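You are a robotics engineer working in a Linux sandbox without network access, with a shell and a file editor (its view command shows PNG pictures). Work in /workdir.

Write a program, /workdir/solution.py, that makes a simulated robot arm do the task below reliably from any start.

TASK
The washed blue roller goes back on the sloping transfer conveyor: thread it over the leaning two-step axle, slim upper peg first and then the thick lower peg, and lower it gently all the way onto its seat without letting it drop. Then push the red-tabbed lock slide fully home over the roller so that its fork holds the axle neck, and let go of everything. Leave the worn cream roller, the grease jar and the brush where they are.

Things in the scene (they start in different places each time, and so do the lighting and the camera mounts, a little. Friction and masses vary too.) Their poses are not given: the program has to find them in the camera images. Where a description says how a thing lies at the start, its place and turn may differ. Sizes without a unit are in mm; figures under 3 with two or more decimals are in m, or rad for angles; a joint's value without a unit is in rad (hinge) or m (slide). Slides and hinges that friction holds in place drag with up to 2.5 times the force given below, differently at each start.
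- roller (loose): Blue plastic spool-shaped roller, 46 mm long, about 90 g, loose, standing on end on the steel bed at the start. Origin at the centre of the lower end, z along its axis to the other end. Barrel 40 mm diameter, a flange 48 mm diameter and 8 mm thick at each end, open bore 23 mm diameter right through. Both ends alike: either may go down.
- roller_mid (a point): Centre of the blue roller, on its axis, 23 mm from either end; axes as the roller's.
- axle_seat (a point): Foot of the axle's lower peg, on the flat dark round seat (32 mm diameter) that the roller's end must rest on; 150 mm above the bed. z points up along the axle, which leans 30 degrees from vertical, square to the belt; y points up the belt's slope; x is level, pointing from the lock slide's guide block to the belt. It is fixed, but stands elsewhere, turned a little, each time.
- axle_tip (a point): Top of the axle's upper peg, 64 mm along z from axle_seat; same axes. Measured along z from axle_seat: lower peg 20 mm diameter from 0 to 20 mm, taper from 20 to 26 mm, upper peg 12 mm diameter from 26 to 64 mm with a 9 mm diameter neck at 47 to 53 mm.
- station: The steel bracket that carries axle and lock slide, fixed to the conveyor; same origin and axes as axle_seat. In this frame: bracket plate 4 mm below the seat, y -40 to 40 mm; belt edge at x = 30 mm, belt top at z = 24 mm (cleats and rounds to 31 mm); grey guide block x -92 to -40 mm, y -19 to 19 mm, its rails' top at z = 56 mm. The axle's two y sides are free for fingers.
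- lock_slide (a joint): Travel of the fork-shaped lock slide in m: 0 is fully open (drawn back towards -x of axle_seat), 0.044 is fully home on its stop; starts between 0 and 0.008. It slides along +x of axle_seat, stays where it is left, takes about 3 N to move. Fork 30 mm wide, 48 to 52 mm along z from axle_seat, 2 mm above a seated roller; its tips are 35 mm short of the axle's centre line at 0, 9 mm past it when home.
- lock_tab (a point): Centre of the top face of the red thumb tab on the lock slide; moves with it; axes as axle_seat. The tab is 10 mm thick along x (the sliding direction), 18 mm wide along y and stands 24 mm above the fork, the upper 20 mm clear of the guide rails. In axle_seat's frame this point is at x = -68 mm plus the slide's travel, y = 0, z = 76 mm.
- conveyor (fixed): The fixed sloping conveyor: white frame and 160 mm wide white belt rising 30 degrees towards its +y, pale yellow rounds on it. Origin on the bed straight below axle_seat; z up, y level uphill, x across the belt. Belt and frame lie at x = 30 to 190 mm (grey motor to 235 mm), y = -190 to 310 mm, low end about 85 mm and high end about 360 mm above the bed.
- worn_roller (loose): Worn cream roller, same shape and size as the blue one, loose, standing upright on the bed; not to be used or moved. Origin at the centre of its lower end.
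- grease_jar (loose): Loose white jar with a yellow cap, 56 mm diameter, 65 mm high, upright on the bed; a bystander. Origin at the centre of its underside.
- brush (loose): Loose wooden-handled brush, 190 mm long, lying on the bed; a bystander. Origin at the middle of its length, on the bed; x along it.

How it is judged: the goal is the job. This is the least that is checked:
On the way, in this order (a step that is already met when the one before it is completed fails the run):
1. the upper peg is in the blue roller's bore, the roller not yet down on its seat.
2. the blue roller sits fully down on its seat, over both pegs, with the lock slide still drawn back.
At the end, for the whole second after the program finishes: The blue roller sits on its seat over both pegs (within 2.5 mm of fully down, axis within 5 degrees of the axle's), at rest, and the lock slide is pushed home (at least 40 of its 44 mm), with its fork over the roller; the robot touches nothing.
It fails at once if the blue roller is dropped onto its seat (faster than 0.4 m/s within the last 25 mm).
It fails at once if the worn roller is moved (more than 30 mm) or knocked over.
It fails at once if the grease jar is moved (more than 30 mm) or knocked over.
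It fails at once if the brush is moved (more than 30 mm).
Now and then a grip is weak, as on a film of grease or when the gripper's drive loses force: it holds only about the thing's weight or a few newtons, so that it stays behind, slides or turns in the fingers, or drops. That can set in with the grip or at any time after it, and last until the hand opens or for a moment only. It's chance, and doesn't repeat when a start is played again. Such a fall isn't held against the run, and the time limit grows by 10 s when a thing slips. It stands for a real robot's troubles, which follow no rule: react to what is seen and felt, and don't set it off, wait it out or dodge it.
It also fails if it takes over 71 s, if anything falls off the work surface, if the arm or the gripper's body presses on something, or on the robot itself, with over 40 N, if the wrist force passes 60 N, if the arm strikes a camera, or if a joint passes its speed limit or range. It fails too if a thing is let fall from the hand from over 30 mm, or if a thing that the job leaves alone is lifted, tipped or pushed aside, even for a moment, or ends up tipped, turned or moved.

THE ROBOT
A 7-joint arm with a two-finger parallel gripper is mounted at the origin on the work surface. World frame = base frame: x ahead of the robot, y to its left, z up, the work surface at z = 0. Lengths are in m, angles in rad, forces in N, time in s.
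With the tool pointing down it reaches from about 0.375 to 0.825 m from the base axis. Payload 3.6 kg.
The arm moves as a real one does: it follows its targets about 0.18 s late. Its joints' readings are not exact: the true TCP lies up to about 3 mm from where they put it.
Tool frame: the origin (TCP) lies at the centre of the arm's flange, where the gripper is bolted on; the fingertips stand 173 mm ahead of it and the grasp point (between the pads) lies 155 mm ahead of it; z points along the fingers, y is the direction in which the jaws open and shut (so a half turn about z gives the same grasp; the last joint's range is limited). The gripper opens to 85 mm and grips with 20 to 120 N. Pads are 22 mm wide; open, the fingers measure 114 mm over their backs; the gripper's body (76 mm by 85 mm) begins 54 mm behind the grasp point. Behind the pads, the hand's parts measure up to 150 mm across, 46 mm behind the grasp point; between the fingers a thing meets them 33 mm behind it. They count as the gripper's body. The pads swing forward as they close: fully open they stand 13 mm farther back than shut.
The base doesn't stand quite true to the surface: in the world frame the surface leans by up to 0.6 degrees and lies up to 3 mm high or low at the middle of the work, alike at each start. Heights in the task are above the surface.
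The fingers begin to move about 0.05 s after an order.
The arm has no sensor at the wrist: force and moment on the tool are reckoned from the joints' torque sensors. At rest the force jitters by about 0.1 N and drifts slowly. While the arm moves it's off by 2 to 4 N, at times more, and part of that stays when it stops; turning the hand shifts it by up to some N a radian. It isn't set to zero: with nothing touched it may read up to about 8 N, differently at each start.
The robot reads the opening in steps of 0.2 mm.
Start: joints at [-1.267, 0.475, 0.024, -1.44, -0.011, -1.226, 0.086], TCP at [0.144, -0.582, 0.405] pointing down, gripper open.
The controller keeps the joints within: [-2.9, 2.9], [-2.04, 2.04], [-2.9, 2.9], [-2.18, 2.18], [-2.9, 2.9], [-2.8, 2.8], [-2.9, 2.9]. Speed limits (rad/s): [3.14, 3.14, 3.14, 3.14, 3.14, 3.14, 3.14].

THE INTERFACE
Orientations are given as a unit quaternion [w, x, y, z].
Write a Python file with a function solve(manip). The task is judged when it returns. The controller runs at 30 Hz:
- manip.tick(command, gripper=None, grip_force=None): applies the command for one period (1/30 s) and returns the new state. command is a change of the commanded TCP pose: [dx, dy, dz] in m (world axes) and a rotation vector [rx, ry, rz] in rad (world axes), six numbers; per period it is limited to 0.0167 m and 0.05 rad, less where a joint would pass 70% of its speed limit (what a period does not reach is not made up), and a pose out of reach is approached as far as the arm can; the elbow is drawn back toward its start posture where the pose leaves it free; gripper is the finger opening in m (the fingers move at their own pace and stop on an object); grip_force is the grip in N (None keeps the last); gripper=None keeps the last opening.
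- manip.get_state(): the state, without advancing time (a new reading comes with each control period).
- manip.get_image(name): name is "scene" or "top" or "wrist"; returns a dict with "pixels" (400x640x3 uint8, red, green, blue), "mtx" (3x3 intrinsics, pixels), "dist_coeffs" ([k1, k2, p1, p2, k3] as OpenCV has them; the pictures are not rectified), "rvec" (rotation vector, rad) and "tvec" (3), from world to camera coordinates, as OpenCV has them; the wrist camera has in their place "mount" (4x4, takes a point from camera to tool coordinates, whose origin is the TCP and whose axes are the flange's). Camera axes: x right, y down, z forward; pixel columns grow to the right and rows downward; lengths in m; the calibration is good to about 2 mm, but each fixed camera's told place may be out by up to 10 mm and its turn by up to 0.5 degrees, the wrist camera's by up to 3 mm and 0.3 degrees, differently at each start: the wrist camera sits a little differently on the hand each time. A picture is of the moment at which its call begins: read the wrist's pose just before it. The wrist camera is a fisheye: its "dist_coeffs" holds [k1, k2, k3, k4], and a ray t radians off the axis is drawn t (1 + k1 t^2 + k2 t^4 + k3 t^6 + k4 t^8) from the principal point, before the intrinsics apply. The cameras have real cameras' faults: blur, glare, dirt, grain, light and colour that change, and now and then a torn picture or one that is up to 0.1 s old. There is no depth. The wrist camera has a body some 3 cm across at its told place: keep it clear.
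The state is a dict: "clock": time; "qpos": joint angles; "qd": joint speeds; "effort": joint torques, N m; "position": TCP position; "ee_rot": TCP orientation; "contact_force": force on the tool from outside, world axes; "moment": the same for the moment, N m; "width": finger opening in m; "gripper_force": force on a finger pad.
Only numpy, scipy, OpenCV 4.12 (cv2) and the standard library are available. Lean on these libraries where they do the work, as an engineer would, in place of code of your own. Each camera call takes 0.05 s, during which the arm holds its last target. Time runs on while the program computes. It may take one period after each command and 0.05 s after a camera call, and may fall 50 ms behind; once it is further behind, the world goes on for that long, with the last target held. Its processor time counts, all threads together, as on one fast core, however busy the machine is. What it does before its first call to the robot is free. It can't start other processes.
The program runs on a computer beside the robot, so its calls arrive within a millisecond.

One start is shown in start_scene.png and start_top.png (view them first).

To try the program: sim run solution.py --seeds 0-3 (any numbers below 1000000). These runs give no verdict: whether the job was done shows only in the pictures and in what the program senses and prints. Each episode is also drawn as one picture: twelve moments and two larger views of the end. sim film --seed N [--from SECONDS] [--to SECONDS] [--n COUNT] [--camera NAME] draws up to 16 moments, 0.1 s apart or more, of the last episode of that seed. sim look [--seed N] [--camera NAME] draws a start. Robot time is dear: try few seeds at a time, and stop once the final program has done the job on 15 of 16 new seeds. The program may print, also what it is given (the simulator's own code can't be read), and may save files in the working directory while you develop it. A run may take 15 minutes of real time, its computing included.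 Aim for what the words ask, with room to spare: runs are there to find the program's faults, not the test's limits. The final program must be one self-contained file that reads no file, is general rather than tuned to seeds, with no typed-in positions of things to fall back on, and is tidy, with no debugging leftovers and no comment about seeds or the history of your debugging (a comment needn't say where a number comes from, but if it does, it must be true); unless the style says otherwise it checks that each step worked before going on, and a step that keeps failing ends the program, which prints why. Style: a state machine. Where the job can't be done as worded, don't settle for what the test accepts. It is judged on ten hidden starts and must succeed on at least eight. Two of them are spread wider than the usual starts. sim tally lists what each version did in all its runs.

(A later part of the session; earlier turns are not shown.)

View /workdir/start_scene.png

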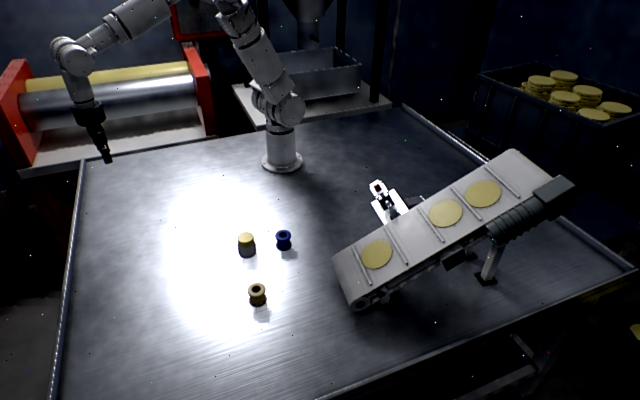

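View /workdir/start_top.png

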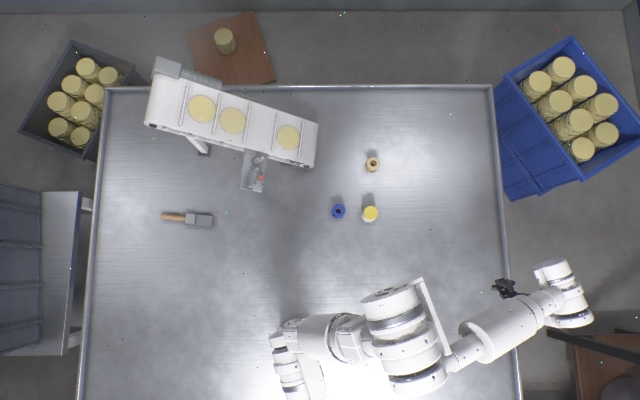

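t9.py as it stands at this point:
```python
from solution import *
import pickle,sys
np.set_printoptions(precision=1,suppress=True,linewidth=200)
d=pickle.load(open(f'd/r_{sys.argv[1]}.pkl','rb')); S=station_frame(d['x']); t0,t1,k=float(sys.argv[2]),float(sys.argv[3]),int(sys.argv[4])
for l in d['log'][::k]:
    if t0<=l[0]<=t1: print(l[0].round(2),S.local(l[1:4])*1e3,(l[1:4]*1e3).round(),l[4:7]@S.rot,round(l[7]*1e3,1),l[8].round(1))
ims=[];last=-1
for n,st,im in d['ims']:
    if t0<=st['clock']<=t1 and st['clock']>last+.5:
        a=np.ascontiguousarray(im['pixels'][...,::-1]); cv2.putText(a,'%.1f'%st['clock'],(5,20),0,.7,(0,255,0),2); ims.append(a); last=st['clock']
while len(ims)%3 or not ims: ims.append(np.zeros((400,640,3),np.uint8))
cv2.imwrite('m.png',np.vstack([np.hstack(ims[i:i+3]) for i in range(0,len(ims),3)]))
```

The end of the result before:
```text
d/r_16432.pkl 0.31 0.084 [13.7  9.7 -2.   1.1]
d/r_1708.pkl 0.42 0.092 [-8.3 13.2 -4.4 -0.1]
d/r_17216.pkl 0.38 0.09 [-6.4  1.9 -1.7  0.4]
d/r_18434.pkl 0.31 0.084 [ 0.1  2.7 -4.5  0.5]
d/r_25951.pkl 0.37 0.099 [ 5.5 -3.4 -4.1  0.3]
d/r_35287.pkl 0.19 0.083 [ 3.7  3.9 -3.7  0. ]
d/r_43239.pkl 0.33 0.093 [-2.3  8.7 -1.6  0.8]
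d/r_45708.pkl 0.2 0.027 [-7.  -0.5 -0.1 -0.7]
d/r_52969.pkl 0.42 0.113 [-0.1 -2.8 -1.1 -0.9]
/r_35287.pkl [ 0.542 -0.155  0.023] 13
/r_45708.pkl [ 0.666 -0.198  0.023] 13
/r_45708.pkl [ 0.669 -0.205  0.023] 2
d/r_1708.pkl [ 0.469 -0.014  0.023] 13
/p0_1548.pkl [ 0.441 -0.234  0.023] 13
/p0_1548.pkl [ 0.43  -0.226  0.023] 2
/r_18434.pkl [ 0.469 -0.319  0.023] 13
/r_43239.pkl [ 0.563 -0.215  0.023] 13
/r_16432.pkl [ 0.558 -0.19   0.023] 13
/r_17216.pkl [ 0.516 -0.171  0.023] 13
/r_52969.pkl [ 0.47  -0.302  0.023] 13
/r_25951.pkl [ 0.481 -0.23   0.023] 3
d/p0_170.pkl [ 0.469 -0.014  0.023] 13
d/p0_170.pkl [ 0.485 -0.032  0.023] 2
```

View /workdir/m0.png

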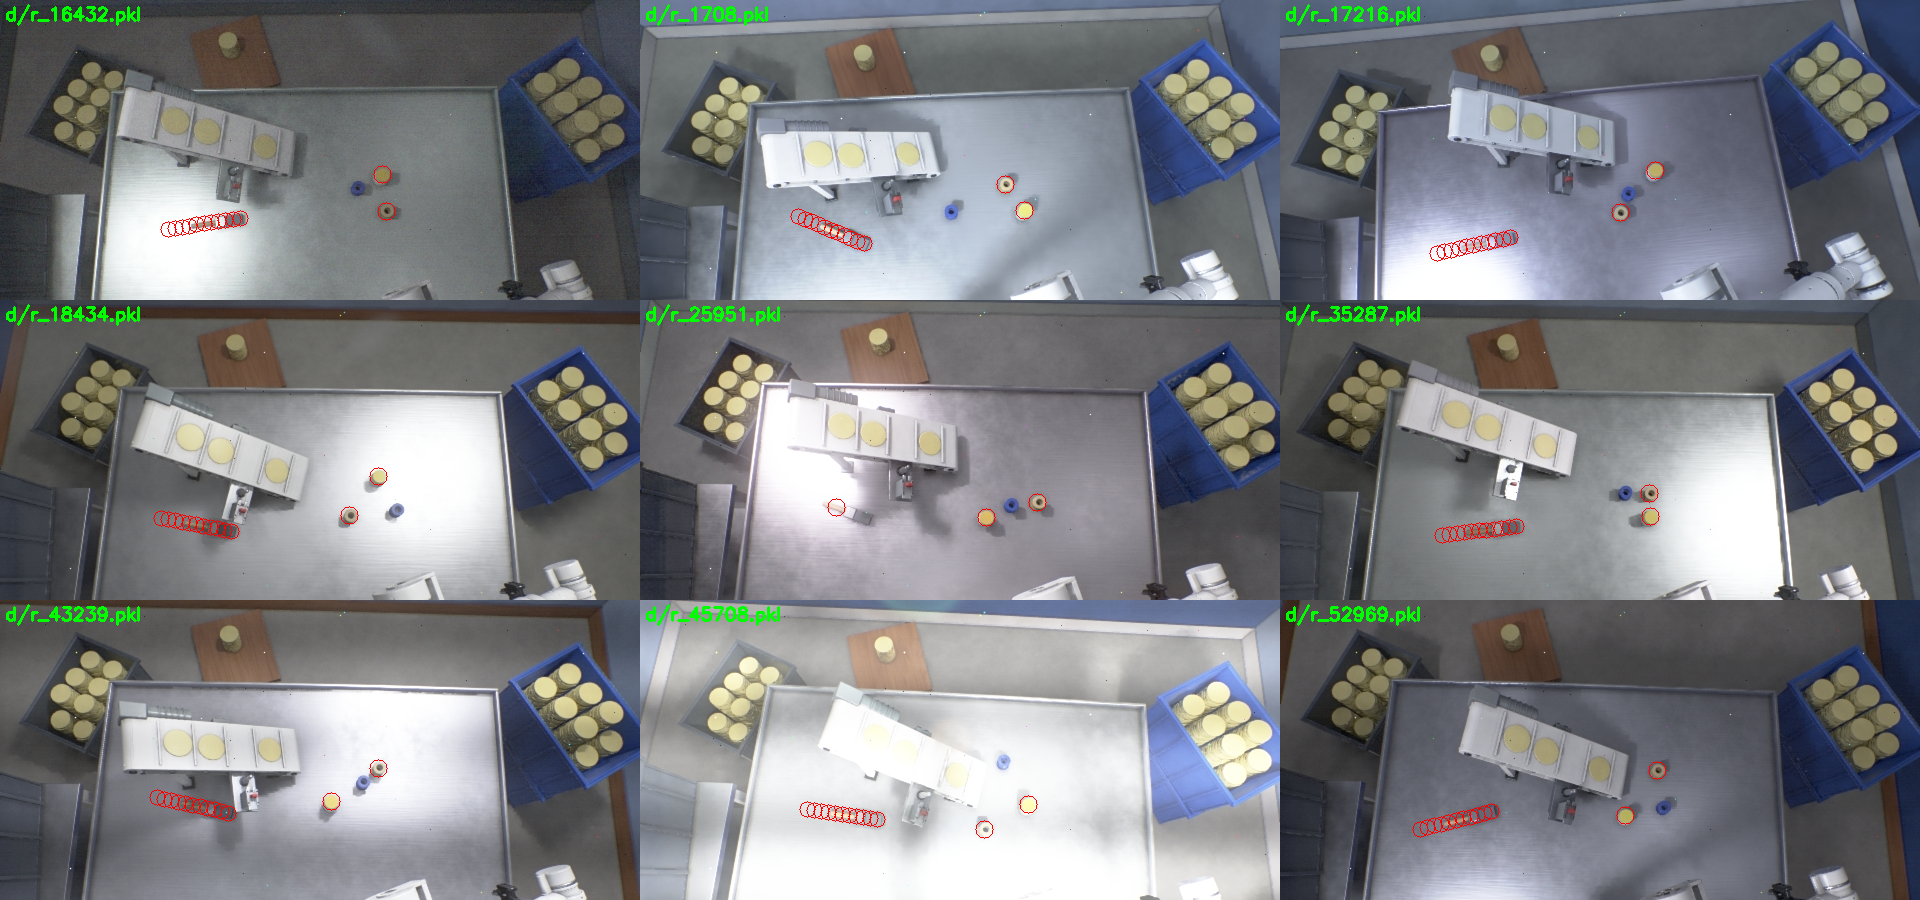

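```bash
cd /workdir; cat > mk.sh <<'E'
# usage: mk.sh state delay duration width out
cat solution.py harness.py > $5
cat >> $5 <<EOF
def inject(j):
    st={'t0':None,'last':None,'on':False}
    def hook(g):
        t=j.arm.state['clock']
        if g is not None: st['last']=g
        if st['t0'] is None and j.visits['$1']: st['t0']=t+$2
        if st['t0'] is not None and st['t0']<=t<st['t0']+$3 and st['last']==0: st['on']=True; return $4
        if st['on']: st['on']=False; return st['last']
        return g
    return hook
EOF
E
sh mk.sh carry 0.7 0.4 0.06 devA.py; sh mk.sh thread 2.2 0.4 0.06 devB.py; sim run devA.py --seeds 20-21; sim run devB.py --seeds 22
```

```text
seed 20: stopped at 29.77 s: the force at the wrist passed 60 N (29.77 s, 1.07 s of it while the program computed)
  peaks (forces smoothed over 0.04 s; joint_speed as a share of its limit): {'wrist_N': 61.8, 'joint_speed': 0.69}
  printed:
      0.0 s  survey
      0.0 s  measure_station
      5.6 s  inspect_roller
                tool [  5.4 -11.2 269.5] 0.3 st [-145.8 -388.2   72.7] w 68.0 0 [0.98, 0.98, 0.99, 0.99, 0.35, 0.98, 0.98]
      7.6 s  pick_standing
                tool [  0.1   0.5 221.3] 0.2 st [-145.4 -387.6   74.5] w 68.0 0 [0.99, 0.99]
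     10.7 s  lift
                tool [  0.6   0.2 167. ] 0.3 st [-145.3 -387.2   75.8] w 45.9 59 [0.94, 0.94]
                tool [  0.5   0.2 167.4] 0.3 st [-144.9 -381.5   85.1] w 45.7 61 [0.94, 0.95]
     12.7 s  carry
             the roller fell on the way
     14.8 s  leave_axle
                tool [ 19.7 258.5 301.4] 79.4 st [   4.7 -249.7  -25.7] w 68.0 0 [0.32, 0.42, 0.44, 0.31, 0.58, 0.52, 0.6, 0.58, 0.42, 0.4]
             the roller is not on the axle
     17.3 s  find_roller
     17.9 s  inspect_roller
                tool [-12.8 -11.5 288.6] 46.1 st [  -6.2 -244.3  -32.3] w 68.0 0 [0.3, 0.68, 0.68, 0.33, 0.5, 0.68, 0.7, 0.68, 0.34, 0.52]
             the roller is not resting on the bed
     19.5 s  find_roller
     20.0 s  inspect_roller
                tool [ -6.4 -21.6 288. ] 45.5 st [  -6.  -244.5  -32.1] w 68.0 0 [0.3, 0.68, 0.67, 0.25, 0.48, 0.7, 0.7, 0.68, 0.33, 0.65]
             the roller is not resting on the bed
     21.2 s  find_roller
     21.7 s  inspect_roller
                tool [  5.4 -27.  269.7] 89.4 st [   3.9 -235.4  -15.7] w 68.0 0 [0.23, 0.56, 0.68, 0.7, 0.52, 0.66, 0.67, 0.67, 0.71, 0.42]
     23.0 s  pick_lying
                tool [ 15.5   3.2 230.1] 79.8 st [  11.7 -239.8  -20.5] w 68.0 0 [0.82, 0.52, 0.4, 0.39, 0.45, 0.39, 0.46, 0.45, 0.46, 0.49, 0.52, 0.48, 0.43, 0.44, 0.46, 0.54]
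    key 56140 station [548.3 184.4 152.8] 1.3 stand [ 411.2 -191.7   23.5] by 15 q max [1.3 1.1 1.2 2.2 2.3 1.3 2.3] q6 -0.14
seed 21: ran (60.37 s, 0.35 s of it while the program computed)
  peaks (forces smoothed over 0.04 s; joint_speed as a share of its limit): {'wrist_N': 17.21, 'joint_speed': 0.49}
  printed:
      0.0 s  survey
      0.0 s  measure_station
      5.5 s  inspect_roller
                tool [-10.6   7.  268.3] 0.5 st [  79.  -389.5   75.3] w 68.0 0 [0.88, 0.9, 0.89, 0.9, 0.26, 0.98, 0.98]
      7.5 s  pick_standing
                tool [  0.1  -0.8 222.5] 0.6 st [  79.2 -389.2   75.9] w 68.0 0 [0.96, 0.95]
     10.6 s  lift
                tool [ -0.   -0.2 167.5] 0.5 st [  79.3 -388.6   76.9] w 45.7 60 [0.84, 0.83]
                tool [ -0.4  -0.4 168.2] 0.7 st [  78.3 -383.2   85. ] w 45.7 61 [0.83, 0.82]
     12.5 s  carry
             the roller fell on the way
     14.4 s  leave_axle
                tool [   8.1 -246.8  320. ] 82.9 st [ -7.2 256.6 -45. ] w 68.0 0 [0.35, 0.52, 0.52, 0.64, 0.49, 0.6, 0.62, 0.5, 0.56, 0.54, 0.52, 0.58, 0.52, 0.61, 0.5]
             the roller is not on the axle
     17.1 s  find_roller
     17.5 s  inspect_roller
                tool [ -6.6  12.9 268.5] 88.2 st [  40.8 -329.4   38.7] w 68.0 0 [0.3, 0.23, 0.98, 0.98]
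     19.6 s  pick_lying
                tool [-12.6  -0.2 218.1] 43.4 st [  42.9 -327.9   42.6] w 68.0 0 [0.87, 0.84]
     26.0 s  set_down
                tool [-13.    0.2 173.3] 43.2 st [  42.4 -313.2   69.3] w 45.4 61 [0.79, 0.83]
     31.4 s  start_over
     32.8 s  inspect_roller
                tool [ -0.    1.1 268.7] 0.6 st [  79.9 -387.7   74.4] w 68.0 0 [0.98, 0.99]
     35.6 s  pick_standing
                tool [  0.9   0.6 221.9] 0.6 st [  79.9 -387.6   74.9] w 68.0 0 [0.96, 0.95]
     39.2 s  lift
                tool [  0.7  -0.1 167. ] 0.4 st [  80.2 -387.    76.1] w 45.7 60 [0.82, 0.8]
                tool [  0.5  -0.3 167.5] 0.5 st [  80.2 -381.5   85.1] w 45.7 61 [0.85, 0.84]
     41.1 s  carry
                tool [  1.1   0.  166.5] 0.0 st [ -0.5  -0.6 105.5] w 45.7 61 [0.73, 0.74]
     43.2 s  thread
     46.0 s  lower
                tool [  1.9   0.4 165.5] 0.8 st [ 0.7 -0.5 57.9] w 45.7 61 [0.76, 0.72, 0.72, 0.72, 0.32, 0.25]
     49.5 s  lower
                tool [ -0.4  -0.3 168.1] 0.9 st [-1.5 -0.8 21.2] w 45.7 62 [0.76, 0.74]
     49.6 s  leave_axle
                tool [ 13.4  11.2 253.8] 0.5 st [-1.1 -1.2 21.5] w 68.0 0 [0.92, 0.93]
     52.4 s  push_slide
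     58.9 s  check_slide
    Done: the roller is on its seat and the slide is home (43.8 mm).
    key 52404 station [630.2  79.6 152.7] -9.7 stand [ 645.8 -301.6   23.8] by 13 q max [1.3 1.5 0.7 1.7 0.8 2.2 1.9] q6 -0.66
seed 20 drawn, picture: /workdir/pics/film_17_20.png
seed 21 drawn, picture: /workdir/pics/film_17_21.png
2 run
seed 22: ran (30.44 s, 0.11 s of it while the program computed)
  peaks (forces smoothed over 0.04 s; joint_speed as a share of its limit): {'wrist_N': 18.4, 'joint_speed': 0.32}
  printed:
      0.0 s  survey
      0.0 s  measure_station
      5.3 s  inspect_roller
                tool [ -8.6  -3.9 269. ] 1.5 st [-144.  -312.3   29.9] w 68.0 0 [0.94, 0.93, 0.93, 0.93, 0.98, 0.98]
      8.3 s  pick_standing
                tool [  0.8  -0.1 221.7] 1.6 st [-143.9 -312.3   30.9] w 68.0 0 [0.94, 0.94]
     11.7 s  lift
                tool [  0.6   0.1 167.6] 1.2 st [-143.7 -312.4   31.9] w 45.6 60 [0.9, 0.88]
                tool [  0.6   0.1 167.4] 1.5 st [-144.5 -306.4   41.6] w 45.6 61 [0.88, 0.9]
     13.6 s  carry
                tool [  0.9   0.2 167.7] 0.7 st [  0.3  -0.  105. ] w 45.6 61 [0.82, 0.78]
     16.4 s  thread
     19.5 s  lower
             the roller slid out of the fingers
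     19.5 s  leave_axle
                tool [ 13.5  10.3 254.7] 0.7 st [-1.1 -1.4 21.2] w 68.0 0 [0.89, 0.86]
     22.2 s  push_slide
     29.0 s  check_slide
    Done: the roller is on its seat and the slide is home (43.8 mm).
    key 47300 station [548.7  85.9 151. ] 4.6 stand [ 428.4 -210.7   21.6] by 13 q max [1.3 0.6 0.5 2.  0.5 1.4 1.1] q6 -0.6
seed 22 drawn, picture: /workdir/pics/film_18_22.png
1 run
```

View /workdir/pics/film_17_20.png

```bash
cd /workdir; python3 t9.py 56140 16 30 1000; python3 - <<'E'
import pickle,numpy as np
np.set_printoptions(precision=2,suppress=True,linewidth=200)
L=pickle.load(open(f'd/r_56140.pkl','rb'))['log']
for l in L[::5]:
    if 22<l[0]: print(l[0].round(2),(l[1:4]*1e3).round(),l[4:7].round(),l[9:16])
E
```

View /workdir/m.png

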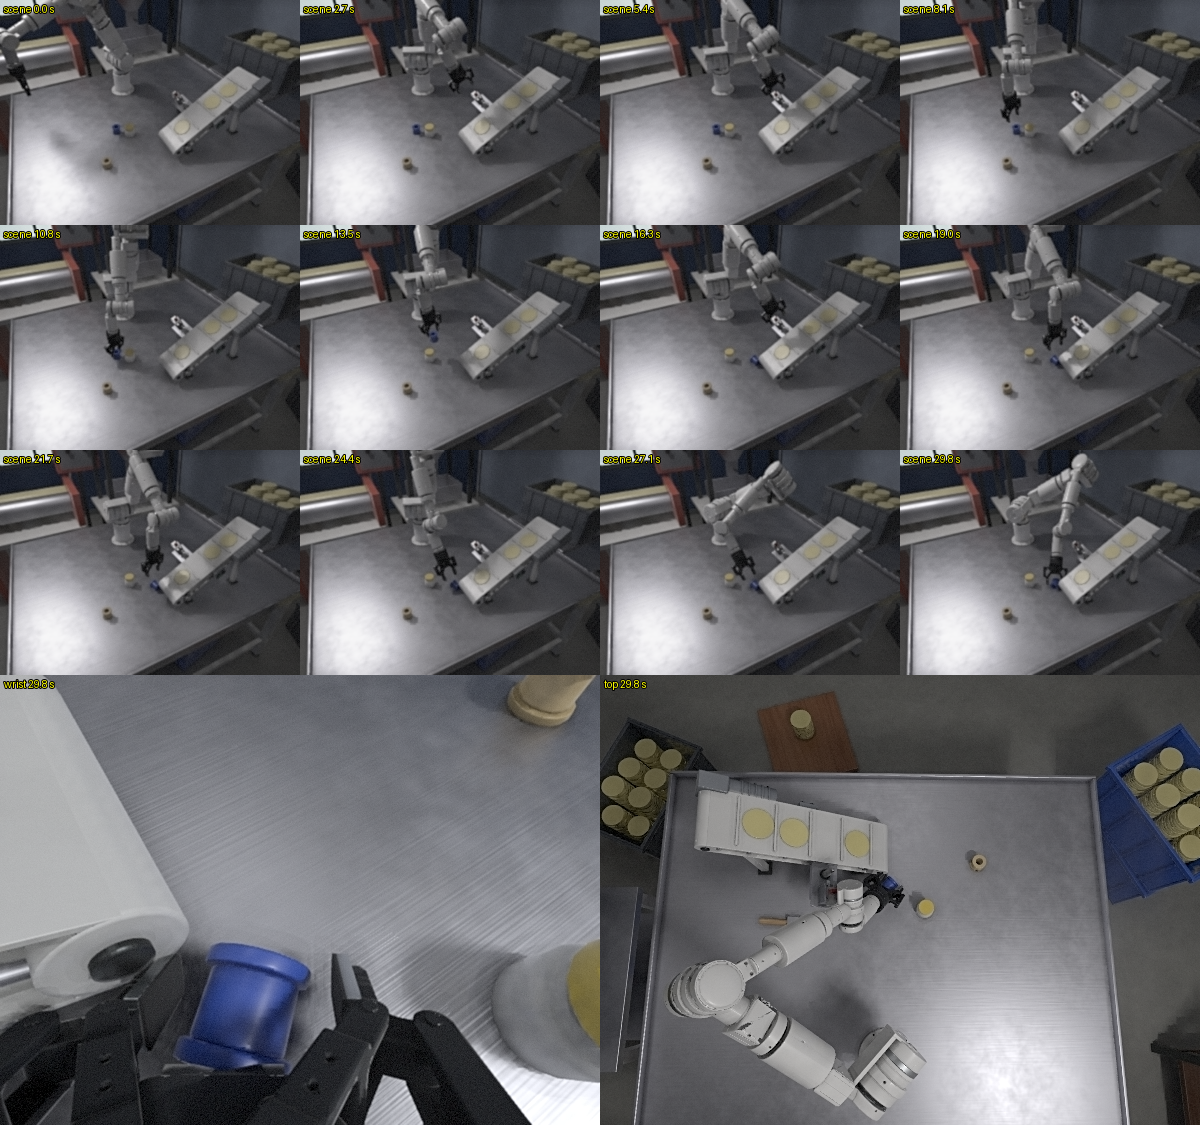

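```text
22.09 [559. -31. 291.] [-1. -4.  0.] [ 0.03  0.52 -0.   -1.7   0.   -0.92 -0.27]
22.26 [559. -34. 292.] [-1. -3. -1.] [ 0.02  0.52 -0.   -1.7   0.   -0.92 -0.27]
22.42 [559. -37. 292.] [-1. -5.  0.] [ 0.02  0.52 -0.01 -1.7   0.   -0.92 -0.27]
22.59 [559. -40. 292.] [ 0. -3.  1.] [ 0.02  0.52 -0.01 -1.7   0.   -0.92 -0.27]
22.76 [559. -41. 292.] [ 0. -4.  1.] [ 0.02  0.52 -0.01 -1.7   0.01 -0.93 -0.27]
23.22 [559. -38. 291.] [ 1. -4.  0.] [ 0.02  0.52 -0.01 -1.7   0.01 -0.93 -0.27]
23.38 [559. -38. 291.] [ 0. -5.  1.] [ 0.02  0.52 -0.01 -1.7   0.01 -0.92 -0.27]
23.55 [553. -38. 283.] [ 0. -5.  2.] [ 0.02  0.51 -0.01 -1.73  0.02 -0.86 -0.29]
23.72 [531. -37. 267.] [ 0. -5. -1.] [ 0.01  0.48 -0.01 -1.84  0.07 -0.69 -0.34]
23.88 [498. -39. 240.] [-2. -4. -1.] [-0.08  0.44  0.07 -2.01  0.2  -0.41 -0.49]
24.05 [467. -46. 218.] [-0. -3. -2.] [-0.23  0.41  0.21 -2.13  0.45 -0.2  -0.77]
24.22 [452. -52. 209.] [ 1. -3. -2.] [-0.33  0.41  0.27 -2.17  0.77 -0.14 -1.12]
24.38 [444. -53. 205.] [-1. -4. -2.] [-0.38  0.41  0.28 -2.18  1.08 -0.14 -1.48]
24.55 [441. -54. 204.] [-2. -4. -2.] [-0.4   0.42  0.27 -2.18  1.23 -0.15 -1.65]
24.72 [441. -53. 203.] [-1. -4. -2.] [-0.4   0.42  0.26 -2.18  1.27 -0.15 -1.69]
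24.88 [440. -53. 203.] [-2. -4. -1.] [-0.4   0.42  0.26 -2.18  1.27 -0.15 -1.7 ]
25.05 [439. -53. 202.] [-2. -5. -3.] [-0.4   0.42  0.27 -2.18  1.28 -0.15 -1.7 ]
25.22 [439. -53. 202.] [-1. -4. -2.] [-0.4   0.42  0.27 -2.18  1.28 -0.15 -1.7 ]
25.38 [439. -53. 202.] [-1. -4. -3.] [-0.4   0.42  0.27 -2.18  1.28 -0.15 -1.7 ]
25.55 [439. -52. 202.] [-0. -5. -2.] [-0.4   0.42  0.27 -2.18  1.3  -0.15 -1.72]
25.72 [435. -50. 199.] [-0. -7. -2.] [-0.37  0.43  0.18 -2.18  1.47 -0.21 -1.92]
25.88 [425. -52. 190.] [-0. -6. -1.] [-0.2   0.48 -0.09 -2.18  1.72 -0.37 -2.17]
26.05 [415. -52. 179.] [-1. -5. -2.] [ 0.04  0.59 -0.43 -2.18  1.89 -0.62 -2.28]
26.22 [406. -56. 168.] [-0. -6. -2.] [ 0.27  0.78 -0.79 -2.18  1.99 -0.92 -2.26]
26.38 [403. -52. 167.] [ 0. -1. -1.] [ 0.41  0.95 -1.02 -2.18  2.06 -1.15 -2.2 ]
26.55 [403. -52. 170.] [-1. -3. -3.] [ 0.44  1.   -1.08 -2.18  2.07 -1.21 -2.18]
26.72 [403. -54. 172.] [ 0. -4. -0.] [ 0.45  1.01 -1.09 -2.18  2.08 -1.22 -2.18]
26.88 [402. -55. 173.] [ 0. -4. -2.] [ 0.45  1.01 -1.1  -2.18  2.08 -1.22 -2.18]
27.53 [402. -57. 173.] [-1. -4. -2.] [ 0.44  1.01 -1.1  -2.18  2.08 -1.22 -2.18]
27.7 [402. -56. 173.] [-1. -3. -2.] [ 0.44  1.01 -1.1  -2.18  2.08 -1.22 -2.18]
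27.87 [402. -57. 173.] [-1. -2. -3.] [ 0.45  1.01 -1.11 -2.18  2.08 -1.23 -2.17]
28.03 [403. -55. 173.] [-1. -4. -2.] [ 0.46  1.02 -1.12 -2.18  2.09 -1.23 -2.15]
28.2 [405. -52. 172.] [ 1. -4. -2.] [ 0.48  1.04 -1.14 -2.18  2.11 -1.23 -2.12]
28.37 [408. -48. 171.] [ 1. -4. -1.] [ 0.51  1.06 -1.15 -2.18  2.13 -1.22 -2.07]
28.53 [412. -42. 170.] [-2. -2. -2.] [ 0.55  1.07 -1.16 -2.18  2.16 -1.18 -2.02]
28.7 [416. -35. 168.] [-1. -4. -1.] [ 0.59  1.07 -1.16 -2.18  2.2  -1.11 -1.96]
28.87 [423. -27. 167.] [-0. -5. -2.] [ 0.63  1.07 -1.16 -2.18  2.23 -1.03 -1.88]
29.03 [430. -17. 165.] [-1. -3. -1.] [ 0.68  1.07 -1.15 -2.16  2.26 -0.92 -1.78]
29.2 [438.  -6. 161.] [-1. -3. -2.] [ 0.73  1.07 -1.13 -2.14  2.29 -0.79 -1.68]
29.37 [447.   6. 157.] [-3. -2. -1.] [ 0.78  1.06 -1.11 -2.11  2.29 -0.64 -1.56]
29.53 [454.  19. 153.] [-17.  -2.   1.] [ 0.82  1.05 -1.07 -2.08  2.27 -0.47 -1.42]
29.7 [462.  35. 150.] [-38.  11.  30.] [ 0.84  1.02 -1.   -2.03  2.2  -0.3  -1.24]
```

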